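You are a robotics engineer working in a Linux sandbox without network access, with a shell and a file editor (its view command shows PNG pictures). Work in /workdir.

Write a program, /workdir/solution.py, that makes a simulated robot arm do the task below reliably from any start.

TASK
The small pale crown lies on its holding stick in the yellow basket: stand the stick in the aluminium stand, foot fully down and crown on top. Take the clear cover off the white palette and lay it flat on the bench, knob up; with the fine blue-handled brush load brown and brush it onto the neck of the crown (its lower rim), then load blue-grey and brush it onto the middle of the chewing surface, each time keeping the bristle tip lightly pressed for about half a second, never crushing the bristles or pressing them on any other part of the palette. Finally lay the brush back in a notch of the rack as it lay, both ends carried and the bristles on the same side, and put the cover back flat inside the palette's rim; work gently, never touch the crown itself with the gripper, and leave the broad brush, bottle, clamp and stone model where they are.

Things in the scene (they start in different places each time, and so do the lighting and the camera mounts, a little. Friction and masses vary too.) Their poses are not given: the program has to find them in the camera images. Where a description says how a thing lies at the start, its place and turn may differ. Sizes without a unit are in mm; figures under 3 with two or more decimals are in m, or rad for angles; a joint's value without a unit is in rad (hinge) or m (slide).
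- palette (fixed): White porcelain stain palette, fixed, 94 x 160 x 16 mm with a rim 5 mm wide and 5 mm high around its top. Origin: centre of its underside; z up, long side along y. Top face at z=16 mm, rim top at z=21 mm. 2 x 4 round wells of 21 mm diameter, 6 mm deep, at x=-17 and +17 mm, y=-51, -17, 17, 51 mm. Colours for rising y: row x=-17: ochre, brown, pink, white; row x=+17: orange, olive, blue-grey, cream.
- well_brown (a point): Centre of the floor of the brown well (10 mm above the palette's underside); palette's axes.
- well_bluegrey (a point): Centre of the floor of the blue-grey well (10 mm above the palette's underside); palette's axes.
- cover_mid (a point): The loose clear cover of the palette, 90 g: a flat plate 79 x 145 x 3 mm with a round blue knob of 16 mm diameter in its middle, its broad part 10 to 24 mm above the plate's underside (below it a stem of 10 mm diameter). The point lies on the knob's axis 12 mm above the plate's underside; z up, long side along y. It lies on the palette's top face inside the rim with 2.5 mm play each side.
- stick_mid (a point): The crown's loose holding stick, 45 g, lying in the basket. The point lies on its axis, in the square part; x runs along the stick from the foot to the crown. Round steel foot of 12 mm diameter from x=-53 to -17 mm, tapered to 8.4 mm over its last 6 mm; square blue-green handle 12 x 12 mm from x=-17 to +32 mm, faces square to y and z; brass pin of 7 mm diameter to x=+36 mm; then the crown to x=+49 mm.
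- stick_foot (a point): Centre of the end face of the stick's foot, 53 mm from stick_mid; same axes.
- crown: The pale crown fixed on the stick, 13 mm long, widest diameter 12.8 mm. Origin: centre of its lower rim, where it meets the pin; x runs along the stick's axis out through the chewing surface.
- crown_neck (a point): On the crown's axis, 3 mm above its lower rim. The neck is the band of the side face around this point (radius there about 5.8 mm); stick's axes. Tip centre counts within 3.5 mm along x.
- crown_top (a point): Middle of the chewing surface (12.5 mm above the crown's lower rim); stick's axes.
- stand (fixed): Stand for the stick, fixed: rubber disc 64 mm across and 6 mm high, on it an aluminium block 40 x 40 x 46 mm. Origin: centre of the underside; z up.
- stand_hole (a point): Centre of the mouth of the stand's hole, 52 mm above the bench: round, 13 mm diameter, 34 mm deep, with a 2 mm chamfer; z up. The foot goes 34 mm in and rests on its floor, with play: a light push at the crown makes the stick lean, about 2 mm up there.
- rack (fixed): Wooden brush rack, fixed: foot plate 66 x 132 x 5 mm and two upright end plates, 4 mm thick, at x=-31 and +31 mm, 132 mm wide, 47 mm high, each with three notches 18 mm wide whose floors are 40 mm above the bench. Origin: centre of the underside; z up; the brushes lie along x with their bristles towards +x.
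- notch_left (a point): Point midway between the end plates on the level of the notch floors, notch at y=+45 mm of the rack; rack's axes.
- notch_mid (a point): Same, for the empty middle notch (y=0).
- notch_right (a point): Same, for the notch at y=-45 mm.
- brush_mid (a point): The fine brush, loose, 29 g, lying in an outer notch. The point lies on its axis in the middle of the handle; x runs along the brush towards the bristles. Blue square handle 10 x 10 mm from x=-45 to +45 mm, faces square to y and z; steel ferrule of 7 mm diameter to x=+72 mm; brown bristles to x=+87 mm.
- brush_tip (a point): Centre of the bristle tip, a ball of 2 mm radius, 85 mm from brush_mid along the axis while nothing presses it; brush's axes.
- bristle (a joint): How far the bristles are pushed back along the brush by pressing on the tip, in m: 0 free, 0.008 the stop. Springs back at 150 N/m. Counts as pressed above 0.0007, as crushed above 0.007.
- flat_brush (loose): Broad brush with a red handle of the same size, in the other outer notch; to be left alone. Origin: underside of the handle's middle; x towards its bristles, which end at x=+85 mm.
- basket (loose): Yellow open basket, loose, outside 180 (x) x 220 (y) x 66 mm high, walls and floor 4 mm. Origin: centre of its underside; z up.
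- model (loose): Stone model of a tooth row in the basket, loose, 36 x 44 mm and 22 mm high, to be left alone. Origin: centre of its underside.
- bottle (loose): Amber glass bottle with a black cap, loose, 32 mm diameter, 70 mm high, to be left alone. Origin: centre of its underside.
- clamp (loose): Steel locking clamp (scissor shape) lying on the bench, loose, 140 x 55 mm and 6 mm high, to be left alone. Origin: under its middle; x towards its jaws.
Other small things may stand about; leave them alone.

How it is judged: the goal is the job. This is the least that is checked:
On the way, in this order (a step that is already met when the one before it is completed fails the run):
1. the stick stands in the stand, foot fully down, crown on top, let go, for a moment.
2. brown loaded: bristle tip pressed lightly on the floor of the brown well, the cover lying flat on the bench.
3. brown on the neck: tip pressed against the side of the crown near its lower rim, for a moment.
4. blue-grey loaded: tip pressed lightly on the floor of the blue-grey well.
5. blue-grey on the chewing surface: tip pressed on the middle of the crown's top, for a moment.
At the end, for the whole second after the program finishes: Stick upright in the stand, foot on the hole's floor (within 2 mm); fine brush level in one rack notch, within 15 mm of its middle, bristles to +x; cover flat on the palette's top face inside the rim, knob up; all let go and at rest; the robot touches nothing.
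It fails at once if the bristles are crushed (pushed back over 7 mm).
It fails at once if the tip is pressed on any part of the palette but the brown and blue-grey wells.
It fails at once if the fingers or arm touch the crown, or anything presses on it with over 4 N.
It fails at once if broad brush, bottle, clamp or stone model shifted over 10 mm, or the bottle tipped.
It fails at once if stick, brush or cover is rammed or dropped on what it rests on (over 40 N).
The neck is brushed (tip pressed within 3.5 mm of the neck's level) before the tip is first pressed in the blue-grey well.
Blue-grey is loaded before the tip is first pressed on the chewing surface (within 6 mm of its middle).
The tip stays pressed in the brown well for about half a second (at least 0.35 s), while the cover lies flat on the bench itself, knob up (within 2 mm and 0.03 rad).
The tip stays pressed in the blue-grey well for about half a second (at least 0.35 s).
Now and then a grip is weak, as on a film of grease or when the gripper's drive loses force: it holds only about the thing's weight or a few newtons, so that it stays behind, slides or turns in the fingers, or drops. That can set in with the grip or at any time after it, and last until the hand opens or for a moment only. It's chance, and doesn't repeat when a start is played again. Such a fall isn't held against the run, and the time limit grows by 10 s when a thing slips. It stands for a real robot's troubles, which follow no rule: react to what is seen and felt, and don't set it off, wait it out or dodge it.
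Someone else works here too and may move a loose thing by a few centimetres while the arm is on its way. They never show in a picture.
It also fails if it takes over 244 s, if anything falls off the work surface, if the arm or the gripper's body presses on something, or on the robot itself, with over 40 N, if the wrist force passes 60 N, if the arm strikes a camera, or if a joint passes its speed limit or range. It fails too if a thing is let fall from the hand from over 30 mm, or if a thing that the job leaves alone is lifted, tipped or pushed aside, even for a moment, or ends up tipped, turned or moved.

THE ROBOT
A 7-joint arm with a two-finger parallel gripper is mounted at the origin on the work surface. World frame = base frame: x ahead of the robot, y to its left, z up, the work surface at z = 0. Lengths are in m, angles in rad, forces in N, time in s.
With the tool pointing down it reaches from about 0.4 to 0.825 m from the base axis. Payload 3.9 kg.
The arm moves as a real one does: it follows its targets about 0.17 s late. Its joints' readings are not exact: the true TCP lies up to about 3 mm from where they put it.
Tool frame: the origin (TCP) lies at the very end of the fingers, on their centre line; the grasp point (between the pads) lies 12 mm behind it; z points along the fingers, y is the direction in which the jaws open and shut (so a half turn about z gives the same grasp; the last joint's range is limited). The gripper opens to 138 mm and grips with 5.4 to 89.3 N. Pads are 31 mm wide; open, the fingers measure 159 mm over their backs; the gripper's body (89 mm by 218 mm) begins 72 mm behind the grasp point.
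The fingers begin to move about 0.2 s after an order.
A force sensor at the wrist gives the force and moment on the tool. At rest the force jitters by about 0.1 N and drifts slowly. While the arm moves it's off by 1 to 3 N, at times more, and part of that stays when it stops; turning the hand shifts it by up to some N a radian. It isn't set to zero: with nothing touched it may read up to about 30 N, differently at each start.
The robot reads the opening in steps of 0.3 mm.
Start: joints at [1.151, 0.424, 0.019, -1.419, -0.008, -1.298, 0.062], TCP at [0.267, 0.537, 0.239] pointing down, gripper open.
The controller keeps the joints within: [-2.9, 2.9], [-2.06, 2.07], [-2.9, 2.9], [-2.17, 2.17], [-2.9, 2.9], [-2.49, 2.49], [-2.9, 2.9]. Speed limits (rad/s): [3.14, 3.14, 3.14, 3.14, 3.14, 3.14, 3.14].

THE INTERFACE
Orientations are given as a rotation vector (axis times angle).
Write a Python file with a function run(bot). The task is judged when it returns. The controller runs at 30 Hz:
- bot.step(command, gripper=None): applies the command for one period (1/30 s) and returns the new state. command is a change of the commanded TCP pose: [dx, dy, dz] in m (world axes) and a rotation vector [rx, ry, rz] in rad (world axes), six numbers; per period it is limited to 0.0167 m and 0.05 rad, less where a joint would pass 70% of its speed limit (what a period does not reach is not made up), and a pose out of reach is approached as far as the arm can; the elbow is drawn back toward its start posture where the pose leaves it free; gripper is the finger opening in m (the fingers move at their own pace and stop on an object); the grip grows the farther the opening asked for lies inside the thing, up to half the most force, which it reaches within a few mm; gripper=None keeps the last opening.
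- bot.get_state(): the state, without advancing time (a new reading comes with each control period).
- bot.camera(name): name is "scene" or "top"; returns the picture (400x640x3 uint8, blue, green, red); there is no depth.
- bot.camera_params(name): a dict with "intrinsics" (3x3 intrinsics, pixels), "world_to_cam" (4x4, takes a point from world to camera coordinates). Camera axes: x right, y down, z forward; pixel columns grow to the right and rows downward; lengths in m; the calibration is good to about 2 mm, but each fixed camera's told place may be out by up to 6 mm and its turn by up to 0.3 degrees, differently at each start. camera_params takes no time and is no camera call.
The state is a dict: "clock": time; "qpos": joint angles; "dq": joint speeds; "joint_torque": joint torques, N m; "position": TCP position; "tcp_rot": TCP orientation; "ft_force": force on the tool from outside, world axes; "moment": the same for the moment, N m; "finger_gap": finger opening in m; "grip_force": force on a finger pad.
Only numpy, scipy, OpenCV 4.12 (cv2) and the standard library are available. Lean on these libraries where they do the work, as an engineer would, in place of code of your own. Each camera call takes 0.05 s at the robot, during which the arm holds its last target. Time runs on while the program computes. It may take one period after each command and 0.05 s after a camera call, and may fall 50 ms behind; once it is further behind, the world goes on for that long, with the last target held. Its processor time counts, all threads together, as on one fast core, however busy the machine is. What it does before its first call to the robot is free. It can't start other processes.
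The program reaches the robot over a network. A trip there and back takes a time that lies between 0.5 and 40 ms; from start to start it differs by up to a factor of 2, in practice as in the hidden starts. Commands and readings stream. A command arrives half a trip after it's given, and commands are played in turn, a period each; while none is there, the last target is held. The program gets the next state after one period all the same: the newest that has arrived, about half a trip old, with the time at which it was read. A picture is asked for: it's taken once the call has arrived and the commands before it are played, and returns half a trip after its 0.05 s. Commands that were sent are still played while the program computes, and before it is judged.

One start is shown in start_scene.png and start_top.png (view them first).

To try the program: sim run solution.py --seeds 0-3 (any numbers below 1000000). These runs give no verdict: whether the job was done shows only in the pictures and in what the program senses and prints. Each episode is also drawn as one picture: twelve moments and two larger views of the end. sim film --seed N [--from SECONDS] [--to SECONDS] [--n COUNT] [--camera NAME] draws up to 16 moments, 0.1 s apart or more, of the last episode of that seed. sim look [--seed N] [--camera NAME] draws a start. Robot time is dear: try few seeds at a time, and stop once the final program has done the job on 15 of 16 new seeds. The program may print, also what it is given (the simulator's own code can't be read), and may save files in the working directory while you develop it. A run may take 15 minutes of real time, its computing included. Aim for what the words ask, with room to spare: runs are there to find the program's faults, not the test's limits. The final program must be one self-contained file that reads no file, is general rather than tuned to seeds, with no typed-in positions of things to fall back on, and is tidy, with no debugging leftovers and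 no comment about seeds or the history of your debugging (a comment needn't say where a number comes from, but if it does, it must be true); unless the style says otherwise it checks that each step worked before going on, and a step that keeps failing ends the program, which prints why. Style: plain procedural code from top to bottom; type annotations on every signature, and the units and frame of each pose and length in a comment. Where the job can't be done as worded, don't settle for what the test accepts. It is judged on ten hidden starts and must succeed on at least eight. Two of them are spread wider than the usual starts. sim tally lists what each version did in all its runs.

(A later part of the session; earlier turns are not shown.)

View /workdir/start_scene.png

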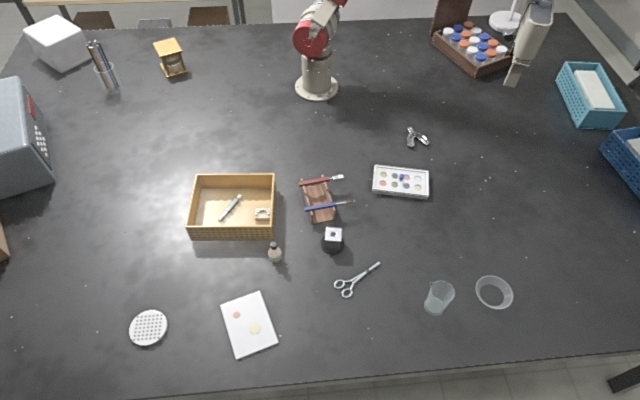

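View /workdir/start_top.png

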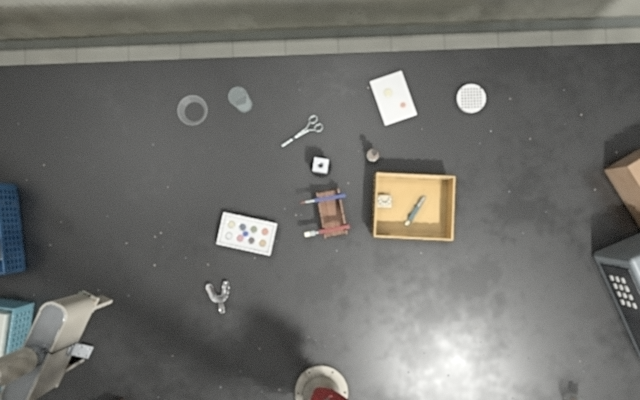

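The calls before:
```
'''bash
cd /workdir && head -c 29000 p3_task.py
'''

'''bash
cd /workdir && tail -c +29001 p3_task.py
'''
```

```text


# ---------------------------------------------------------------- finding the loose things

# width: across the jaws. Along a rod's x: its ends, the middle of its handle, and the stretch
# that would be empty if it lay the other way round. All in m.
Thing = SimpleNamespace
THE_STICK = Thing(name="stick", model=STICK, width=12 * MM, ends=(-53 * MM, 49 * MM),
                  middle=7.5 * MM, long_end=(-50 * MM, -40 * MM))
THE_BRUSH = Thing(name="brush", model=BRUSH, width=10 * MM, ends=(-45 * MM, 87 * MM),
                  middle=0.0, long_end=(54 * MM, 80 * MM))
THE_COVER = Thing(name="cover", model=KNOB, width=15.5 * MM)

HOLE_MOUTH, HOLE_FLOOR = 52 * MM, 18 * MM  # world z
BASKET_FLOOR, PALETTE_FACE, NOTCH_FLOOR = 4 * MM, 16 * MM, 40 * MM  # world z
UPRIGHT = -np.pi / 2  # pitch of the standing stick
MAX_LEAN = 3 * MM  # of the crown beside the stand's axis
ROLL = pose(yaw=np.pi, pitch=np.pi)  # half a turn about x, which leaves a rod as it was


def standing_stick(job: Job, yaw: float = 0.0) -> Array:
    """Pose of the stick standing in the stand, turned by yaw (rad) about the vertical."""
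    return pose(job.stand[:3, 3] + (HOLE_FLOOR - STICK_FOOT) * Z, yaw, UPRIGHT)


def colours_at(view: View, points: Array) -> Array:
    """Colours that the view shows at points (m, world), one row each."""
    return cv2.remap(view.picture, project(view, points).astype(np.float32)[None], None, cv2.INTER_LINEAR)[0]


def stick_stands(job: Job, views: list) -> bool:
    """Whether the scene camera shows the stick over the stand, its crown no higher than it should be."""
    heights = np.arange(-0.01, 0.08, 2 * MM)
    line = apply(standing_stick(job), np.outer(heights, X))
    change = np.abs(colours_at(views[1], line) - colours_at(job.first_views[1], line)).max(1)
    note('stands', change[::2].astype(int)) #DEV
    return bool(np.median(change[heights < 0.01]) > 20 and change[(heights > 0.03) & (heights < 0.05)].max() > 15
                and np.median(change[heights > 0.066]) < 20)


def find_lean(job: Job, views: list) -> Array:
    """How far (m, world) the crown lies beside the stand's axis: between what is seen and what is expected."""
    straight = standing_stick(job, job.stick_yaw)
    foot = apply(straight, STICK_FOOT * X)
    length = CROWN_TOP - STICK_FOOT

    def draw(values: Array, eye: Array) -> list:
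        turn = pose(foot + values[2] * Z)
        turn[:3, :3] = Rotation.from_rotvec(np.cross(Z, values) / length).as_matrix()
        return placed(STICK_HEAD, turn @ pose(-foot) @ straight, eye)

    views = [against(view, first.picture, draw(np.zeros(3), view.eye), foot)
             for view, first in zip(views, job.first_views)]
    lean = refine(views, draw, (1.2 * MM, 1.2 * MM, 3 * MM), [0.8 * MM] * 3)
    note('lean', lean * 1e3) #DEV
    return (np.clip(lean * (1, 1, 0), -MAX_LEAN, MAX_LEAN) + job.lean) / 2


def overhang(view: View, thing: Thing, frame: Array) -> float:
    """How plainly the longer end of a rod at pose frame stands out from what lies beside it."""
    line = np.outer(np.linspace(*thing.long_end, 8), X)
    left, middle, right = (colours_at(view, apply(frame, line + side * Y)) for side in (-10 * MM, 0, 10 * MM))
    rod, ridge = np.log(middle + 10), np.log((left + right) / 2 + 10)
    return float(np.abs(rod - ridge).mean() + 2 * np.abs(np.diff(rod - ridge, axis=1)).mean())


def in_basket(job: Job, place: Array) -> bool:
    """Whether a place (m, world) lies within the basket's walls."""
    return bool((np.abs(apply(np.linalg.inv(job.basket), place)[:2]) < (0.09, 0.11)).all())


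def find_rod(job: Job, views: list, thing: Thing) -> Array:
    """Pose of the stick or the brush where it lies."""
    top, home = views[0], (NOTCH_FLOOR if thing is THE_BRUSH else BASKET_FLOOR) + thing.width / 2
    at_home = (BENCH, job.rack) if thing is THE_BRUSH else (YELLOW, job.basket)
    rough, score = search(top, thing.model, home, home + 2 * MM, at_home[0], area_around(at_home[1][:3, 3], 0.17))
    if thing.name in job.handled or score < 0.45:
        for ground in (BENCH, YELLOW):
            rough, score = max((rough, score), search(top, thing.model, home, home + 2 * MM, ground, BENCH_AREA),
                               key=lambda found: found[1])
    note('search', thing.name, '%.2f' % score) #DEV
    if score < 0.4:
        raise StepFailed(f"the {thing.name} is not to be seen")
    rough = refine_level([top], thing.model, rough)
    rough = max((rough, rough @ pose(2 * thing.middle * X, np.pi)), key=lambda frame: overhang(top, thing, frame))
    rod = refine_level([top], thing.model, rough)
    return resting_pose(job, views, thing, rod) if thing.name in job.handled else rod


def resting_pose(job: Job, views: list, thing: Thing, seen: Array) -> Array:
    """Pose of a rod that may have fallen, which the top camera shows as at the level pose seen."""
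    pixel = project(views[0], seen[:3, 3])

    def raised(height: float, pitch: float = 0.0) -> Array:
        return pose(on_level(views[0], pixel, height), yaw_of(seen), pitch)

    def score(frame: Array) -> float:
        return contrast(views, lambda eye: placed(thing.model, frame, eye))

    floor = BASKET_FLOOR if in_basket(job, seen[:3, 3]) else 0.0
    level = [raised(bed + thing.width / 2) for bed in (floor, NOTCH_FLOOR)]
    level = [refine_level(views[:1], thing.model, level[0])] + [frame for frame in level[1:] if in_notch(job, frame)]
    rough = max((raised(height, pitch) for height in np.arange(0.006, 0.065, 0.005) for pitch in np.arange(-0.6, 0.61, 0.12)
                 if height > 0.04 * abs(pitch)), key=score)

    def moved(values: Array) -> Array:
        return pose(rough[:3, 3] + values[:3], yaw_of(rough) + values[3], pitch_of(rough) + values[4])

    free = moved(refine(views, lambda values, eye: placed(thing.model, moved(values), eye),
                        [5 * MM] * 3 + [0.1] * 2, [0.8 * MM] * 3 + [0.015] * 2))
    level = max(level, key=score)
    is_level = (abs(free[2, 3] - level[2, 3]) < 4 * MM and abs(wrap(pitch_of(free))) < 0.07) or score(free) < 1.08 * score(level)
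    note('resting', is_level, free[:3, 3] * 1e3, 'pitch %.0f' % np.degrees(wrap(pitch_of(free))), 'scores %.0f %.0f' % (score(level), score(free))) #DEV
    return level if is_level else shifted(free, -1 * MM * Z)


def in_notch(job: Job, rod: Array) -> bool:
    """Whether a rod at a pose lies level in a notch of the rack, either way round."""
    lying = np.linalg.inv(job.rack) @ rod
    return bool(abs(lying[0, 3]) < 0.016 and abs(lying[1, 3]) < 0.052 and abs(wrap(lying[1, 3], 45 * MM)) < 6 * MM
                and abs(lying[2, 3] - NOTCH_FLOOR - 5 * MM) < 2 * MM and abs(lying[2, 0]) < 0.01 and abs(lying[1, 0]) < 0.16)


def on_palette(job: Job, place: Array, margin: float = 0.0) -> bool:
    """Whether a place (m, world) lies over the palette, grown by margin (m)."""
    return bool((np.abs(apply(np.linalg.inv(job.palette), place)[:2]) < np.array([0.047, 0.08]) + margin).all())


def find_cover(job: Job, views: list) -> Array:
    """Pose of the cover, on the palette or on the bench."""
    top = views[0]
    chart = rectified(top, top.picture, 0.025, WORK_AREA)
    blueness = np.maximum(chart[..., 0] - chart[..., 1:].max(-1), 0)
    handles = apply(job.rack, corners_of((-0.07, -0.07, 0), (0.07, 0.07, 0)))[:, :2]
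    cv2.fillConvexPoly(blueness, cv2.convexHull(((handles - WORK_AREA[::2]) / MAP_CELL)[:, ::-1].astype(np.int32)), 0)
    blob = cv2.GaussianBlur(blueness, (0, 0), 1.5) - cv2.GaussianBlur(blueness, (0, 0), 6)
    _, strength, _, (column, row) = cv2.minMaxLoc(blob)
    place = np.array([WORK_AREA[0] + row * MAP_CELL, WORK_AREA[2] + column * MAP_CELL, 0.0])
    note('knob strength %.0f' % strength) #DEV
    if strength < 8:
        raise StepFailed("the cover's knob is not to be seen")
    if on_palette(job, place):
        return pose(refine_level(views, KNOB, pose(place + PALETTE_FACE * Z))[:3, 3], yaw_of(job.palette))
    place = refine_level(views, KNOB, pose(place))[:3, 3]
    views = [View(**{**vars(view), "backdrop": first.picture}) for view, first in zip(views, job.first_views)]
    rough = max((pose(place, yaw) for yaw in yaw_of(job.palette) + np.radians(np.arange(-90, 90, 4))),
                key=lambda frame: contrast(views, lambda eye: placed(COVER, frame, eye)))
    return refine_level(views, COVER, rough)


def has_moved(before: list, after: list, model: Model, frame: Array) -> bool:
    """Whether the colours round a model at pose frame differ between two sets of views."""
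    likeness, weight = 0.0, 0
    for old, new in zip(before, after):
        faces = placed(model, frame, new.eye)
        window = window_around(new, faces, 4)
        body = coverage(new, faces, window)[..., 0] < 0.5
        visible = ~old.hidden[window] & ~new.hidden[window]
        if (body & visible).sum() < 0.4 * body.sum():
            continue
        used = visible & (cv2.dilate(body.view(np.uint8), np.ones((7, 7))) > 0)
        tints = [picture[window][used] / (picture[window][used].sum(1, keepdims=True) + 30)
                 for picture in (old.picture, new.picture)]
        first, second = (np.diff(tint - tint.mean(0), axis=1).ravel() for tint in tints)
        likeness += used.sum() * np.corrcoef(first, second)[0, 1]
        weight += used.sum()
    if likeness < 0.85 * weight or not weight: note('likeness %.2f of %d' % (likeness / (weight + 1e-9), weight)) #DEV
    return likeness < 0.6 * weight


def look_at_hand(job: Job) -> list:
    """Views for a held thing, with the remembered bench as their backdrop."""
    return behind_hand(job, look(job))


def behind_hand(job: Job, views: list) -> list:
    """The views with the remembered bench as their backdrop, which they then bring up to date."""
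    tool, result = tcp(job), []
    for view, backdrop in zip(views, job.backdrops):
        hand = in_fingers(placed(job.held.model, tool @ job.grip, view.eye), tool, job.held.width, view.eye)
        result.append(against(view, backdrop, hand, tool[:3, 3]))
        keep_backdrop(job, view, backdrop)
    return result


def inspect_rod(job: Job, views: list) -> tuple:
    """Check the held rod against the views, and renew job.grip if it slid or turned.

    Returns whether it did, and the rod's true place less the one that the readings give (m, world).
    """
    tool, thing, grip = tcp(job), job.held, job.grip
    pivot = apply(np.linalg.inv(grip), -8 * MM * Z)[0] * X
    steps = [0.8 * MM] * 5 + [0.015]

    def regripped(values: Array) -> Array:
        return grip @ pose(pivot, 0.0, values[5]) @ pose((values[3], 0, values[4]) - pivot)

    def draw(values: Array, eye: Array) -> list:
        hand = shifted(tool, values[:3])
        return in_fingers(placed(thing.model, hand @ regripped(values), eye), hand, thing.width, eye)

    def fitted(start: Array, spread: list) -> Array:
        return start + refine(views, lambda more, eye: draw(start + more, eye), [1.5 * MM] * 3 + spread, steps, 6)

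    def score(values: Array) -> float:
        return contrast(views, lambda eye: draw(values, eye))

    firm = fitted(np.zeros(6), [1.5 * MM, 1.0 * MM, 0.006])
    loose = firm
    for index, changes in ((5, np.radians(np.arange(-112, 113, 7))), (3, np.arange(-32, 33, 4) * MM),
                           (4, np.arange(-9, 10, 3) * MM)):
        loose = max((loose + change * np.eye(6)[index] for change in changes), key=score)
    loose = fitted(loose, [6 * MM, 4 * MM, 0.15])
    slipped = (np.hypot(*(loose - firm)[3:5]) > 4.5 * MM or abs(loose[5]) > 0.09) and score(loose) > score(firm) + 250
    note('inspect firm', firm * 1e3, 'loose', loose * 1e3, 'gain %.0f' % (score(loose) - score(firm)), 'SLIPPED' if slipped else '') #DEV
    if slipped:
        job.grip = regripped(loose)
        return True, loose[:3]
    return False, (shifted(tool, firm[:3]) @ regripped(firm) - tool @ grip)[:3, 3]


# ---------------------------------------------------------------- choosing hand poses

def lattice(frame: Array, x: tuple, y: tuple, z: tuple) -> Array:
    """Points (m, world) about 5 mm apart filling a box given in mm in a frame."""
    axes = [np.linspace(low, high, int((high - low) / 5) + 2) for low, high in (x, y, z)]
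    return apply(frame, np.stack(np.meshgrid(*axes), -1).reshape(-1, 3) * MM)


def basket_clutter(job: Job, top: View, stick: Array) -> Array:
    """Points (m, world) on whatever lies in the basket besides the stick, which is at pose stick."""
    yellow = np.clip(400 * yellowness(top, 0.02), 0, 255).astype(np.uint8)
    paler = yellow < 0.6 * cv2.medianBlur(yellow, 31)
    other = cv2.morphologyEx(paler.view(np.uint8), cv2.MORPH_OPEN, np.ones((7, 7)))
    cells = np.argwhere(other) * MAP_CELL + BENCH_AREA[::2]
    points = np.c_[cells, np.full(len(cells), 26 * MM)]
    inside = (np.abs(apply(np.linalg.inv(job.basket), points)[:, :2]) < (0.08, 0.1)).all(1)
    on_stick = (np.abs(apply(np.linalg.inv(stick), points)[:, :2]) < (0.06, 0.014)).all(1)
    return points[inside & ~on_stick]


def obstacles(job: Job) -> Array:
    """Points (m, world) on the things that the hand must keep clear of."""
    parts = [lattice(job.stand, (-20, 20), (-20, 20), (50, 52)),
             lattice(job.bottle, (-18, 18), (-18, 18), (66, 70)),
             *[lattice(job.rack, (x - 2, x + 2), (-66, 66), (45, 47)) for x in (-31, 31)],
             lattice(job.rack @ pose(-job.notch * Y), (-48, 88), (-7, 7), (48, 50)),
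             *[lattice(job.basket, (x - 2, x + 2), (-110, 110), (64, 66)) for x in (-88, 88)],
             *[lattice(job.basket, (-90, 90), (y - 2, y + 2), (64, 66)) for y in (-108, 108)],
             lattice(job.palette, (-47, 47), (-80, 80), (10, 11)),
             job.clutter]
    if job.cover_on_bench is not None:
        parts.append(lattice(job.cover_on_bench, (-8, 8), (-8, 8), (22, 24)))
    if job.stick_is_up:
        parts.append(lattice(job.stand, (-10, 10), (-10, 10), (60, 123)))
    else:
        parts.append(lattice(job.rack @ pose(job.notch * Y), (-48, 88), (-7, 7), (48, 50)))
    return np.vstack(parts)


def clearance(tool: Array, opening: float, points: Array) -> float:
    """Least distance (m) from the hand at a TCP pose to points and bench; the fingers' counts threefold."""
    local = apply(np.linalg.inv(tool), points)
    half = opening / 2 + FINGER_THICKNESS
    fingers = np.array([(-FINGER_HALF_WIDTH, -half, -0.076), (FINGER_HALF_WIDTH, half, 0)])

    def distance(low: Array, high: Array) -> float:
        return float(np.linalg.norm(np.maximum(np.maximum(low - local, local - high), 0), axis=1).min())

    lowest = min(apply(tool, corners_of(low, high))[:, 2].min() for low, high in HAND_BOXES)
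    return min(3 * distance(*fingers), lowest, *(distance(low, high) for low, high in HAND_BOXES))


def best_option(job: Job, options: list, purpose: str) -> tuple:
    """Of options (penalty, TCP pose, opening in m) the pose and opening with room, reach and a low penalty."""
    points, best, best_cost = obstacles(job), None, 6.0
    for penalty, tool, opening in sorted(options, key=lambda option: option[0]):
        if penalty >= best_cost:
            break
        cost = penalty + 6 * max(1 - clearance(tool, opening, points) / (13 * MM), 0) ** 2
        if cost < best_cost:
            cost += 2 * max(1 - joint_margin(tool) / 0.08, 0) ** 2
        if cost < best_cost:
            best, best_cost = (tool, opening), cost
    if best is None:
        raise StepFailed(f"there is no room to {purpose}")
    if best_cost > 0.3: note(purpose, 'cost %.1f yaw %.0f tilt %.0f open %.0f clear %.0f margin %.2f' % (best_cost, np.degrees(yaw_of(best[0])), 180 - np.degrees(pitch_of(best[0])), best[1] * 1e3, clearance(*best, points) * 1e3, joint_margin(best[0]))) #DEV
    return best


def rod_grasps(rod: Array, tilts: dict, places: dict, depth: float) -> list:
    """Options for taking a rod at a pose, the fingers' low corner depth (m) below its axis.

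    places (mm along the rod) map to a penalty; tilts (degrees, towards the rod's +x) map to two,
    for the hand's bracket facing +x and facing -x.
    """
    options = []
    for tilt, penalties in tilts.items():
        rise = FINGER_HALF_WIDTH * abs(np.sin(np.radians(tilt))) - depth
        for place, place_penalty in places.items():
            tool = rod @ tool_pose((place * MM, 0, rise), 0.0, np.radians(tilt))
            options += [(penalty + place_penalty + opening_penalty, tool @ pose(yaw=turn), opening)
                        for turn, penalty in zip((0.0, np.pi), penalties)
                        for opening, opening_penalty in ((0.036, 0.0), (0.023, 0.6))]
    return options


# ---------------------------------------------------------------- taking and leaving

FIRM_GRIP, WEAK_GRIP = 30.0, 10.0  # N on a pad; a sound grip gives about 45


def safe_height(job: Job) -> float:
    """TCP height (m, world z) at which the hand and what it holds pass over everything."""
    return (0.165 if job.stick_is_up else 0.11) + (0.06 if job.held else 0.0)


def clear_views(job: Job) -> list:
    """Views of the bench as it is now, taken with the arm out of the cameras' way."""
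    if job.views is None:
        travel(job, chain(START_JOINTS)[2], safe_height(job))
        job.views = look_past_hand(job)
    return job.views


def take(job: Job, thing: Thing, frame: Array, seen: list, tool: Array, opening: float, feel_floor: bool) -> None:
    """Grip and lift a thing that the views seen show at pose frame, with the TCP at pose tool.

    With feel_floor the fingers first feel for the surface that it lies on. A grip that is
    weak from the start is let go and made again.
    """
    job.opening, job.views = opening, None
    travel(job, shifted(tool, 0.085 * Z), safe_height(job))
    for rise, speed in ((0.03, BRISK), (8 * MM, 0.04)):
        if has_moved(seen, look_past_hand(job), thing.model, frame):
            raise StepFailed(f"the {thing.name} was moved")
        guarded(job, shifted(tool, rise * Z), speed)
        settle(job, patience=0.0 if speed == BRISK else 0.5)
    job.handled.add(thing.name)
    touched = touch_down(job, (13 if feel_floor else 8) * MM, 1.5, 0.01)
    if touched:
        lift_off(job, 1 * MM)
    for _ in range(3):
        set_fingers(job, thing.width - 6 * MM, 0.06)
        between_pads = abs(job.state["finger_gap"] - thing.width) < 2 * MM
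        if between_pads and job.state["grip_force"] > FIRM_GRIP:
            break
        note('regrip', job.state['finger_gap'], job.state['grip_force']) #DEV
        set_fingers(job, opening, 0.1)
        if not between_pads:
            raise StepFailed(f"the fingers missed the {thing.name}")
    else:
        raise StepFailed(f"the grip on the {thing.name} stays weak")
    reached = (job.state["position"] - tool[:3, 3]) * (1, 1, 0 if feel_floor and touched else 1)
    job.held, job.grip = thing, np.linalg.inv(shifted(tool, reached)) @ frame
    job.grip[1, 3] = 0.0
    forget(job, thing.model, frame)
    lift(job, opening)


def forget(job: Job, model: Model, frame: Array) -> None:
    """Paint a thing that lay at pose frame out of the remembered backdrops."""
    for name, backdrop in zip(CAMERAS, job.backdrops):
        view = View(**vars(job.cameras[name]), picture=backdrop)
        faces = placed(model, frame, view.eye)
        window = window_around(view, faces, 8)
        clear = cv2.erode(coverage(view, faces, window)[..., 0].copy(), np.ones((3, 3))) > 0.95
        backdrop[window] = np.where(clear[..., None], backdrop[window], filled_in(backdrop[window], clear, 2))


def lift(job: Job, opening: float) -> None:
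    """Lift the thing just gripped; if the grip weakens or a rod turns, put it back and open to opening (m)."""
    start, thing, grip = job.target, job.held, job.grip
    weak = move(job, shifted(start, (0.013 if thing is THE_COVER else 0.02) * Z), 0.04, lambda: job.state["grip_force"] < WEAK_GRIP)
    if not weak and thing is not THE_COVER:
        wait(job, 0.3)
        if inspect_rod(job, look_at_hand(job))[0]:
            weak = abs(wrap(pitch_of(np.linalg.inv(grip) @ job.grip))) > 0.12 and thing.name not in job.put_back
            job.grip = grip
    if weak:
        job.put_back.add(thing.name)
        touch_down(job, job.target[2, 3] - start[2, 3], 3.0, 0.02)
        let_go(job, opening, 0.04 * Z)
        raise StepFailed(f"the {thing.name} did not come along firmly")


def let_go(job: Job, opening: float, away: Array) -> None:
    """Open the fingers gently to opening (m) and draw the hand away (m, world)."""
    job.held, job.views = None, None
    set_fingers(job, opening, 0.05)
    move(job, shifted(job.target, away), BRISK)


def holding(job: Job, frame: Array) -> Array:
    """The TCP pose that puts the held thing at pose frame."""
    return frame @ np.linalg.inv(job.grip)


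def line_up(job: Job, plan: Callable) -> tuple:
    """Bring the held rod near its goal and check it there; returns the goal's TCP pose and the views.

    plan() gives, for the present grip, the TCP pose of the goal and a standoff from it (m, world).
    The cameras correct it sideways only: lit from above, things look higher than they are.
    """
    for _ in range(3):
        tool, standoff = plan()
        travel(job, shifted(tool, standoff), safe_height(job))
        settle(job, patience=0.3)
        views = look_at_hand(job)
        slipped, error = inspect_rod(job, views)
        if not slipped:
            return shifted(tool, -error * (1, 1, 0)), views
        job.grip_is_exact = False
    raise StepFailed(f"the {job.held.name} keeps turning in the fingers")


def take_rod(job: Job, thing: Thing, rod: Array, views: list, tilts: dict, places: dict) -> None:
    """Take a rod that the views show at a pose; tilts and places as for rod_grasps."""
    level = abs(rod[2, 0]) < 0.001
    on_floor = level and rod[2, 3] < BASKET_FLOOR + thing.width
    depth = thing.width / 2 - MM if on_floor else min(12 * MM, rod[2, 3] - 2 * MM)
    tool, opening = best_option(job, rod_grasps(rod, tilts, places, depth), f"take the {thing.name}")
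    take(job, thing, rod, views, tool, opening, on_floor)
    job.grip_is_exact = level


def set_down(job: Job) -> None:
    """Lay a rod that sits badly in the fingers on bare bench, as level as the hand allows, and let go."""
    thing = job.held
    spot = free_spot(job, [View(**vars(job.cameras[name]), picture=backdrop)
                           for name, backdrop in zip(CAMERAS, job.backdrops)], job.palette[:3, 3])

    def plan() -> tuple:
        options = []
        for slope in np.radians((0, 8, -8, 16, -16)):
            height = thing.width / 2 + max(end * np.sin(slope) for end in thing.ends)
            options += [(5 * abs(slope), holding(job, pose(spot[:3, 3] + height * Z, yaw_of(spot) + turn, slope) @ roll), 0.03)
                        for turn in (np.pi / 2, -np.pi / 2) for roll in (np.eye(4), ROLL)]
        return best_option(job, options, f"set the {thing.name} down")[0], 0.04 * Z

    lying = line_up(job, plan)[0]
    guarded(job, shifted(lying, 0.018 * Z), 0.04)
    touch_down(job, 0.017, 1.5)
    let_go(job, 0.03, 0.04 * Z)


def line_up_or_set_down(job: Job, plan: Callable) -> Array:
    """The goal's TCP pose as from line_up; if the grip will not do for it, set the rod down and fail."""
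    try:
        return line_up(job, plan)[0]
    except StepFailed:
        if job.held:
            set_down(job)
        raise


# ---------------------------------------------------------------- the stick

def take_stick(job: Job) -> None:
    """Take the stick by its handle, the hand leaning over the crown's end."""
    views = clear_views(job)
    job.basket = find_basket(views[0])
    stick = find_rod(job, views, THE_STICK)
    job.clutter = basket_clutter(job, views[0], stick)
    take_rod(job, THE_STICK, stick, views,
             {-15: (0, 1.5), -11: (0.3, 1.8), -7: (0.8, 2.3), 0: (1.6, 3), 10: (3, 3)}, {3: 0, 6: 0.3})


def push_home(job: Job, seated: Array) -> bool:
    """Lower the stick towards the TCP pose seated, yielding sideways. True if its foot got down."""
    base, stuck = felt(job, 8)[:3], 0.0
    while job.target[2, 3] > seated[2, 3] - 6 * MM:
        push = felt(job, 3)[:3] - base
        blocked = push[2] > 4.0
        if blocked and job.state["position"][2] < seated[2, 3] + 10 * MM:
            break
        stuck += PERIOD * blocked
        if stuck > 2.0:
            return False
        sideways = (push[:2] - np.clip(push[:2], -1.0, 1.0)) * 0.001  # m/s
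        step(job, shifted(job.target, np.r_[sideways, 0.0 if blocked else -SLOW] * PERIOD))
    return True


def insert_stick(job: Job) -> None:
    """Turn the held stick upright, push it down the stand's hole and let go."""
    depth = HOLE_MOUTH - HOLE_FLOOR

    def plan() -> tuple:
        tools = [holding(job, standing_stick(job, np.radians(yaw))) for yaw in range(0, 360, 10)]
        options = [(abs(wrap(np.arctan2(tool[1, 2], tool[0, 2]) - np.radians(290))), tool, 0.04)
                   for tool in tools if -0.75 < tool[2, 2] < 0.1]
        return best_option(job, options, "stand the stick")[0], (depth + 0.03) * Z + 0.012 * Y

    seated = line_up_or_set_down(job, plan)
    move(job, shifted(seated, (depth + 0.01) * Z), 0.03)
    settle(job)
    if not push_home(job, seated):
        move(job, shifted(job.target, 0.02 * Z), 0.03)
        raise StepFailed("the stick did not go down the hole")
    note('inserted at', (job.state['position'] - seated[:3, 3]) * 1e3) #DEV
    lift_off(job, 0.3 * MM)
    back = -job.target[:3, 2] * (1, 1, 0)
    let_go(job, 0.045, 0.05 * back / np.linalg.norm(back) + 0.012 * Z)
    job.stick_is_up, job.stick_yaw = True, yaw_of(job.target)


def stand_stick(job: Job) -> None:
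    """Stand the stick in the stand, from wherever it is now."""
    if not job.held and job.views is None and stick_stands(job, clear_views(job)):
        job.stick_is_up = True
        return
    if not job.held:
        take_stick(job)
    insert_stick(job)
    if not stick_stands(job, clear_views(job)):
        job.stick_is_up = False
        raise StepFailed("the stick does not stand in the stand")


# ---------------------------------------------------------------- the cover

CARRY_HEIGHT = 0.075  # m, world z of the TCP with the cover


def free_spot(job: Job, views: list, near: Array) -> Array:
    """A pose, turned like the palette, on bare bench that takes the cover, close to near (m, world)."""
    busy = False
    for view in views:
        chart = cv2.GaussianBlur(rectified(view, view.picture, 0.0, BENCH_AREA), (0, 0), 0.8)
        edges = np.hypot(cv2.Sobel(chart, -1, 1, 0), cv2.Sobel(chart, -1, 0, 1)).max(-1) / 8 > 5
        labels, stats = cv2.connectedComponentsWithStats(edges.view(np.uint8))[1:3]
        busy |= edges & (stats[:, cv2.CC_STAT_AREA] > 45)[labels]
    room = cv2.distanceTransform((~busy).view(np.uint8), cv2.DIST_L2, 5) * MAP_CELL
    outline = lattice(pose(yaw=yaw_of(job.palette)), (-40, 40), (-73, 73), (0, 0))[::2, :2]
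    best, best_cost = None, np.inf
    for x in np.arange(0.32, 0.74, 0.01):
        for y in np.arange(0.05, 0.45, 0.01):
            place = np.array([x, y, 0.0])
            if 0.47 < np.hypot(x, y) < 0.76 and np.linalg.norm(place - job.stand[:3, 3]) > 0.17:
                margin = room[tuple(np.round((outline + (x, y) - BENCH_AREA[::2]) / MAP_CELL).astype(int).T)].min()
                cost = np.linalg.norm(place - near) - 6 * min(margin, 0.05)
                if margin > 0.012 and cost < best_cost:
                    best, best_cost = pose(place, yaw_of(job.palette)), cost
    if best is None:
        raise StepFailed("there is no bare bench near the palette")
    return best


def take_cover(job: Job, cover: Array, views: list) -> None:
    """Take the cover, which the views show at a pose, by its knob."""
    job.cover_on_bench = None
    options = [(abs(yaw - 160) / 60, tool_pose(apply(cover, 8 * MM * Z), np.radians(yaw)), 0.045)
               for yaw in range(100, 290, 15)]
    take(job, THE_COVER, cover, views, *best_option(job, options, "take the cover"), False)
    if on_palette(job, cover[:3, 3]):
        move(job, shifted(job.target, beside_palette(job)), BRISK)


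def beside_palette(job: Job) -> Array:
    """Shift (m, world) that gets the cover out from under brushes that may overhang the palette."""
    away = (job.palette - job.rack)[:3, 3]
    return 0.035 * away / np.linalg.norm(away)


def carry_cover(job: Job, goal: Array) -> Array:
    """Carry the held cover to 25 mm above pose goal, low unless it passes the stick; returns the goal's TCP pose."""
    tool = holding(job, goal)
    way = np.linspace(job.target[:2, 3], tool[:2, 3], 20)
    passes = np.linalg.norm(way - job.stand[:2, 3], axis=1).min() < 0.115
    travel(job, shifted(tool, 0.025 * Z), safe_height(job) if passes else CARRY_HEIGHT)
    return tool


def take_cover_off(job: Job) -> None:
    """Lay the cover flat on the bench, from wherever it is now."""
    if not job.held:
        views =
```

```text
 clear_views(job)
        cover = find_cover(job, views)
        if cover_is_off(job, cover):
            job.cover_on_bench = cover
            return
        take_cover(job, cover, views)
    tool = carry_cover(job, free_spot(job, job.first_views, job.palette[:3, 3]))
    if not touch_down(job, 0.032, 2.0):
        raise StepFailed("the cover did not meet the bench")
    job.bench_level = float(np.clip(job.state["position"][2] - tool[2, 3], -2.5 * MM, 2.5 * MM))
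    note('bench level %.1f' % (job.bench_level * 1e3), (tcp(job) @ job.grip)[:3, 3] * 1e3, 'yaw %.1f' % np.degrees(yaw_of(job.palette))) #DEV
    lift_off(job, 0.2 * MM)
    let_go(job, 0.045, 0.04 * Z)
    job.cover_on_bench = find_cover(job, clear_views(job))
    if not cover_is_off(job, job.cover_on_bench):
        raise StepFailed("the cover does not lie clear of the palette")


def cover_is_off(job: Job, cover: Array) -> bool:
    """Whether the cover at a pose lies wholly beside the palette."""
    outline = lattice(cover, (-39, 39), (-72, 72), (0, 0))
    return not any(on_palette(job, point, 2 * MM) for point in outline[::2])


def cover_is_on(job: Job, cover: Array) -> bool:
    """Whether the knob of the cover at a pose is where the palette's rim would hold it."""
    return bool((np.abs(apply(np.linalg.inv(job.palette), cover[:3, 3])[:2]) < 6.5 * MM).all())


def seat_cover(job: Job) -> None:
    """Set the held cover inside the palette's rim, shifting it a little if it lands on the rim, and let go."""
    face = shifted(job.palette, PALETTE_FACE * Z)
    tool, views = carry_cover(job, shifted(face, beside_palette(job))), look_at_hand(job)
    reading = tcp(job)

    def draw(shift: Array, eye: Array) -> list:
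        hand = shifted(reading, shift)
        return in_fingers(placed(KNOB, hand @ job.grip, eye), hand, THE_COVER.width, eye)

    across = tool[:3, 1]
    error = across * (refine(views, draw, [1.5 * MM] * 3, [0.8 * MM] * 3) @ across)
    note('cover hand err', error * 1e3) #DEV
    for x, y in ((0, 0), (-1, -1), (1, 1), (1, -1), (-1, 1)):
        tool = shifted(holding(job, face @ pose(np.array([x, y, 0]) * 2.5 * MM)), -error)
        move(job, shifted(tool, 0.012 * Z + beside_palette(job)), BRISK)
        move(job, shifted(tool, 0.012 * Z), 0.05)
        settle(job)
        touch_down(job, 0.017, 2.0, 0.01)
        note('cover short', (job.state['position'] - tool[:3, 3]) * 1e3) #DEV
        if job.state["position"][2] - tool[2, 3] < 2.5 * MM:
            lift_off(job, 0.2 * MM)
            let_go(job, 0.045, 0.04 * Z)
            return
        move(job, shifted(tool, 0.013 * Z), 0.04)
    touch_down(job, 0.018, 2.0)
    let_go(job, 0.045, 0.04 * Z)
    raise StepFailed("the cover did not go inside the rim")


def put_cover_on(job: Job) -> None:
    """Put the cover back on the palette, by way of the bench, where its turn can be seen."""
    if not job.held:
        take_cover_off(job)
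        take_cover(job, shifted(job.cover_on_bench, job.bench_level * Z), clear_views(job))
    seat_cover(job)
    if not cover_is_on(job, find_cover(job, clear_views(job))):
        raise StepFailed("the cover does not lie inside the rim")


# ---------------------------------------------------------------- the brush

BRISTLE_SPRING = 150.0  # N/m
WRIST_TO_GRASP = 0.168  # m, from the force sensor to the grasp point
TIP_SAG, NECK_SAG = 3.5 * MM, 0.8 * MM  # the tip hangs about this much lower than read: brush steep, brush flat
NECK_RADIUS = 5.8 * MM
PRESS_SPEED = 0.006  # m/s


def take_brush(job: Job) -> None:
    """Take the fine brush by its handle, the fingers slanting towards the bristles."""
    views = clear_views(job)
    take_rod(job, THE_BRUSH, find_rod(job, views, THE_BRUSH), views,
             {40: (0, 1.5), 46: (0.1, 1.6), 33: (0.2, 1), 52: (0.4, 2), 58: (0.8, 2.5), 25: (0.6, 1),
              15: (1.3, 1), 7: (1.6, 1.2), 0: (1.9, 1.3), -8: (2.4, 1.7), -16: (3, 2.2)},
             {15: 0, 9: 0.1, 6: 0.2, 3: 0.3, -3: 0.6, -9: 1.0, -18: 1.5, 35: 1.5, -30: 2.0})


def hold_brush(job: Job) -> None:
    """Have the brush in the fingers as taken from a level rest, the only grip known well enough to paint with."""
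    if not job.held:
        take_brush(job)
    if not job.grip_is_exact:
        rack_brush(job)
        take_brush(job)


def learn_drift(job: Job, start: int) -> None:
    """Refit the lever through which the force sensor's drift shows in its moment.

    The readings from index start on, taken while creeping through free air, add to those of earlier calls.
    """
    readings = uniform_filter1d(np.array(job.wrenches[start:]), 5, axis=0)
    job.drifts.append((readings - readings.mean(0)).reshape(-1, 2, 3) @ job.target[:3, :3])
    forces, moments = np.moveaxis(np.vstack(job.drifts), 1, 0)
    job.drift_lever = least_squares(lambda lever: (moments - np.cross(lever, forces)).ravel(), np.zeros(3),
                                    loss="soft_l1", f_scale=0.005).x


def press(job: Job, touching: Array, along: Array, slack: float, trigger: float) -> bool:
    """Advance the brush in the direction along (world) until its bristles give, hold, and draw back.

    At the TCP pose touching the tip should just touch, or at most slack (m) later. The bristles'
    force is lost in the sensor's drift, but their moment at the wrist is not; the brush stops
    when that shows them pushed back by trigger (m). True if they were felt throughout the hold.
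    """
    def advance(depth: float, speed: float, stop: Optional[Callable] = None) -> bool:
        return move(job, shifted(touching, depth * along), speed, stop)

    def give(count: int = 5) -> float:
        lever = touching[:3, :3] @ job.drift_lever
        per_metre = np.cross(WRIST_TO_GRASP * touching[:3, 2] - lever, -BRISTLE_SPRING * (touching @ job.grip)[:3, 0])
        change = np.array(job.wrenches[-count:]) - base
        return float(np.median((change[:, 3:] - np.cross(lever, change[:, :3])) @ per_metre) / (per_metre @ per_metre))

    base, start = felt(job, 10), len(job.wrenches) + 15
    early = advance(-0.02, SLOW) or advance(-0.007, PRESS_SPEED, lambda: give(7) > 4 * MM)
    pressed = False
    if not early:
        learn_drift(job, start)
        base = np.mean(job.wrenches[-24:], 0)
        met = advance(slack + 3 * MM, PRESS_SPEED, lambda: give() > trigger)
        if met:
            reached, commanded = (np.array([job.state["position"], job.target[:3, 3]]) - touching[:3, 3]) @ along
            advance(np.clip(commanded, reached + 0.8 * MM, reached + 1.6 * MM), SLOW)
        wait(job, 0.27)
        pressed = give(8) > 1.2 * MM
        note('dab', met, 'now %.1f' % ((job.state['position'] - touching[:3, 3]) @ along * 1e3), 'give %.1f' % (give(8) * 1e3), 'lever', touching[:3, :3] @ job.drift_lever * 1e3) #DEV
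    else: note('EARLY') #DEV
    advance(-0.03, 0.04)
    return pressed


def dab(job: Job, spot: Callable, dips: dict, sweep: float, slack: float, trigger: float, on_crown: bool) -> Array:
    """Press the bristle tip lightly on a spot for about half a second; returns the direction it went in (world).

    spot(heading) is where the tip's centre is (m, world) when it just touches, for a brush
    pointing that way (rad). dips (degrees below level) map to their penalties. The brush
    advances sweep (rad) flatter than it points, so the tip strokes the surface and friction
    adds to the moment at the wrist. slack and trigger (m) are as for press.
    """
    def direction(tool: Array) -> Array:
        return (tool @ job.grip @ pose(pitch=-sweep))[:3, 0]

    def plan() -> tuple:
        if not job.grip_is_exact:
            raise StepFailed("the brush has shifted in the fingers")
        options = [(penalty + abs(heading - 95) / 60,
                    holding(job, pose(spot(np.radians(heading)), *np.radians((heading, dip))) @ pose(-BRUSH_TIP * X)),
                    THE_BRUSH.width)
                   for dip, penalty in dips.items() for heading in range(-85, 275, 15)]
        tool = best_option(job, options, "reach the spot")[0]
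        return tool, -0.04 * direction(tool) + 0.01 * tool[:3, 1]

    hold_brush(job)
    aimed = plan()[0]
    touching, views = line_up(job, plan)
    along = direction(touching)
    forward = along * (1, 1, 0) / np.linalg.norm(along[:2])
    lean = find_lean(job, views) if on_crown else np.zeros(3)
    lean -= along * (lean @ along)
    move(job, shifted(touching, lean - 0.026 * along), 0.025)
    settle(job)
    # The joints' play is taken up only now that the arm moves the final way, so look once more.
    slipped, error = inspect_rod(job, look_at_hand(job))
    if slipped:
        job.grip_is_exact = False
        raise StepFailed("the brush has shifted in the fingers")
    touching = shifted(touching, lean + forward * (((aimed - touching)[:3, 3] - error) @ forward))
    wait(job, 0.3)
    if not press(job, touching, along, slack, trigger):
        raise StepFailed("the bristles were not felt where they should be")
    return along


def dab_from_above(job: Job, surface: Array, sweep: float, on_crown: bool) -> None:
    """Press the tip down on a point (m, world) of a level surface; sweep as for dab."""
    dab(job, lambda heading: surface + (TIP_RADIUS + TIP_SAG) * Z, {84: 0, 75: 0.4, 65: 1.0},
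        sweep, 3 * MM, 2.2 * MM, on_crown)


def load_brown(job: Job) -> None:
    """Press the tip on the floor of the brown well."""
    dab_from_above(job, apply(job.palette, WELL_BROWN), 0.15, False)


def stain_neck(job: Job) -> None:
    """Press the tip on the side of the crown, at its neck; the stick first leans away, and stays so."""
    def spot(heading: float) -> Array:
        centre = apply(standing_stick(job), CROWN_NECK * X) + NECK_SAG * Z
        return centre - (NECK_RADIUS + TIP_RADIUS) * pose(yaw=heading)[:3, 0]

    along = dab(job, spot, {14: 0, 25: 1.0}, 0.3, 4.5 * MM, 2.8 * MM, True)
    job.lean = MAX_LEAN * along * (1, 1, 0)


def load_bluegrey(job: Job) -> None:
    """Press the tip on the floor of the blue-grey well."""
    dab_from_above(job, apply(job.palette, WELL_BLUEGREY), 0.15, False)


def stain_top(job: Job) -> None:
    """Press the tip on the middle of the chewing surface."""
    dab_from_above(job, apply(standing_stick(job), CROWN_TOP * X), 0.1, True)


def brush_is_racked(job: Job) -> bool:
    """Whether the brush lies in a notch, near its middle, with the bristles towards the rack's +x."""
    brush = find_rod(job, clear_views(job), THE_BRUSH)
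    lying = np.linalg.inv(job.rack) @ brush
    return in_notch(job, brush) and abs(lying[0, 3]) < 12 * MM and lying[0, 0] > 0


def rack_brush(job: Job) -> None:
    """Lay the brush in a notch of the rack, from wherever it is now."""
    if not job.held:
        if brush_is_racked(job):
            return
        take_brush(job)

    def plan() -> tuple:
        options = [(penalty + abs(x) / 10, holding(job, job.rack @ pose((x * MM, y, NOTCH_FLOOR + 5 * MM)) @ roll), 0.026)
                   for y, penalty in ((job.notch, 0.0), (0.0, 0.5)) for x in (0, -4, 4, -8, 8) for roll in (np.eye(4), ROLL)]
        return best_option(job, options, "lay the brush in the rack")[0], 0.045 * Z + 0.01 * X

    lying = line_up_or_set_down(job, plan)
    move(job, shifted(lying, 0.016 * Z), 0.04)
    settle(job)
    touch_down(job, 0.021, 1.5)
    note('brush short', (job.state['position'] - lying[:3, 3]) * 1e3) #DEV
    if job.state["position"][2] - lying[2, 3] > 4 * MM:
        move(job, shifted(lying, 0.04 * Z), 0.05)
        raise StepFailed("the brush did not go into the notch")
    lift_off(job, 0.2 * MM)
    let_go(job, 0.026, 0.04 * Z)
    if not brush_is_racked(job):
        raise StepFailed("the brush does not lie in its notch")


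# ---------------------------------------------------------------- the job

def start_job(bot: Any) -> Job:
    """The record that all steps share; survey() adds the cameras and the poses of the things on the bench."""
    return Job(bot=bot,
               told={name: bot.camera_params(name) for name in CAMERAS},
               state=bot.get_state(),
               wrenches=[],  # force and moment of every period so far; world axes
               drifts=[],  # stretches of the sensor's drift; tool axes
               drift_lever=np.zeros(3),  # m, tool axes; see learn_drift
               target=chain(START_JOINTS)[2],  # the commanded TCP pose
               opening=0.13,  # the commanded opening, m
               held=None,  # the Thing in the fingers
               grip=np.eye(4),  # its pose in the tool frame
               grip_is_exact=False,  # it was taken from a level rest and has not shifted since
               handled=set(),  # names of things that have been gripped, and so may have fallen anywhere
               put_back=set(),  # names of things put back once because they turned on lifting
               views=None,  # views with the arm out of the way; None once the bench may have changed
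               clutter=np.zeros((0, 3)),  # points on other things in the basket; m, world
               cover_on_bench=None,  # its pose while it lies there
               bench_level=0.0,  # m, the bench's height by the readings, taking the palette's as exact
               lean=np.zeros(3),  # m, world: where the crown is expected beside the stand's axis
               stick_is_up=False,
               stick_yaw=0.0)  # rad, how the standing stick is turned


def take_stock(job: Job) -> None:
    """Survey the bench, and note which way and in which notch the fine brush lies."""
    if job.wrenches:
        travel(job, chain(START_JOINTS)[2], safe_height(job))
    survey(job)
    brush = find_rod(job, job.views, THE_BRUSH)
    if brush[:3, 0] @ job.rack[:3, 0] < 0:
        job.rack = job.rack @ pose(yaw=np.pi)
    job.notch = 45 * MM * np.sign(apply(np.linalg.inv(job.rack), brush[:3, 3])[1])  # m, rack y


def persist(job: Job, action: Callable, tries: int = 5) -> bool:
    """Try a step until it works. False, with the reason printed, if it keeps failing."""
    for left in reversed(range(tries)):
        try:
            action(job)
            return True
        except StepFailed as reason:
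            print(f"{action.__name__}: {reason}; {'trying again' if left else 'giving up'}")
            job.views = None
    return False


def run(bot: Any) -> None:
    """Do the whole job, step by step."""
    job = start_job(bot)
    for action in (take_stock, stand_stick, take_cover_off, load_brown, stain_neck,
                   load_bluegrey, stain_top, rack_brush, put_cover_on):
        if not persist(job, action):
            return
    print("Done.")
```

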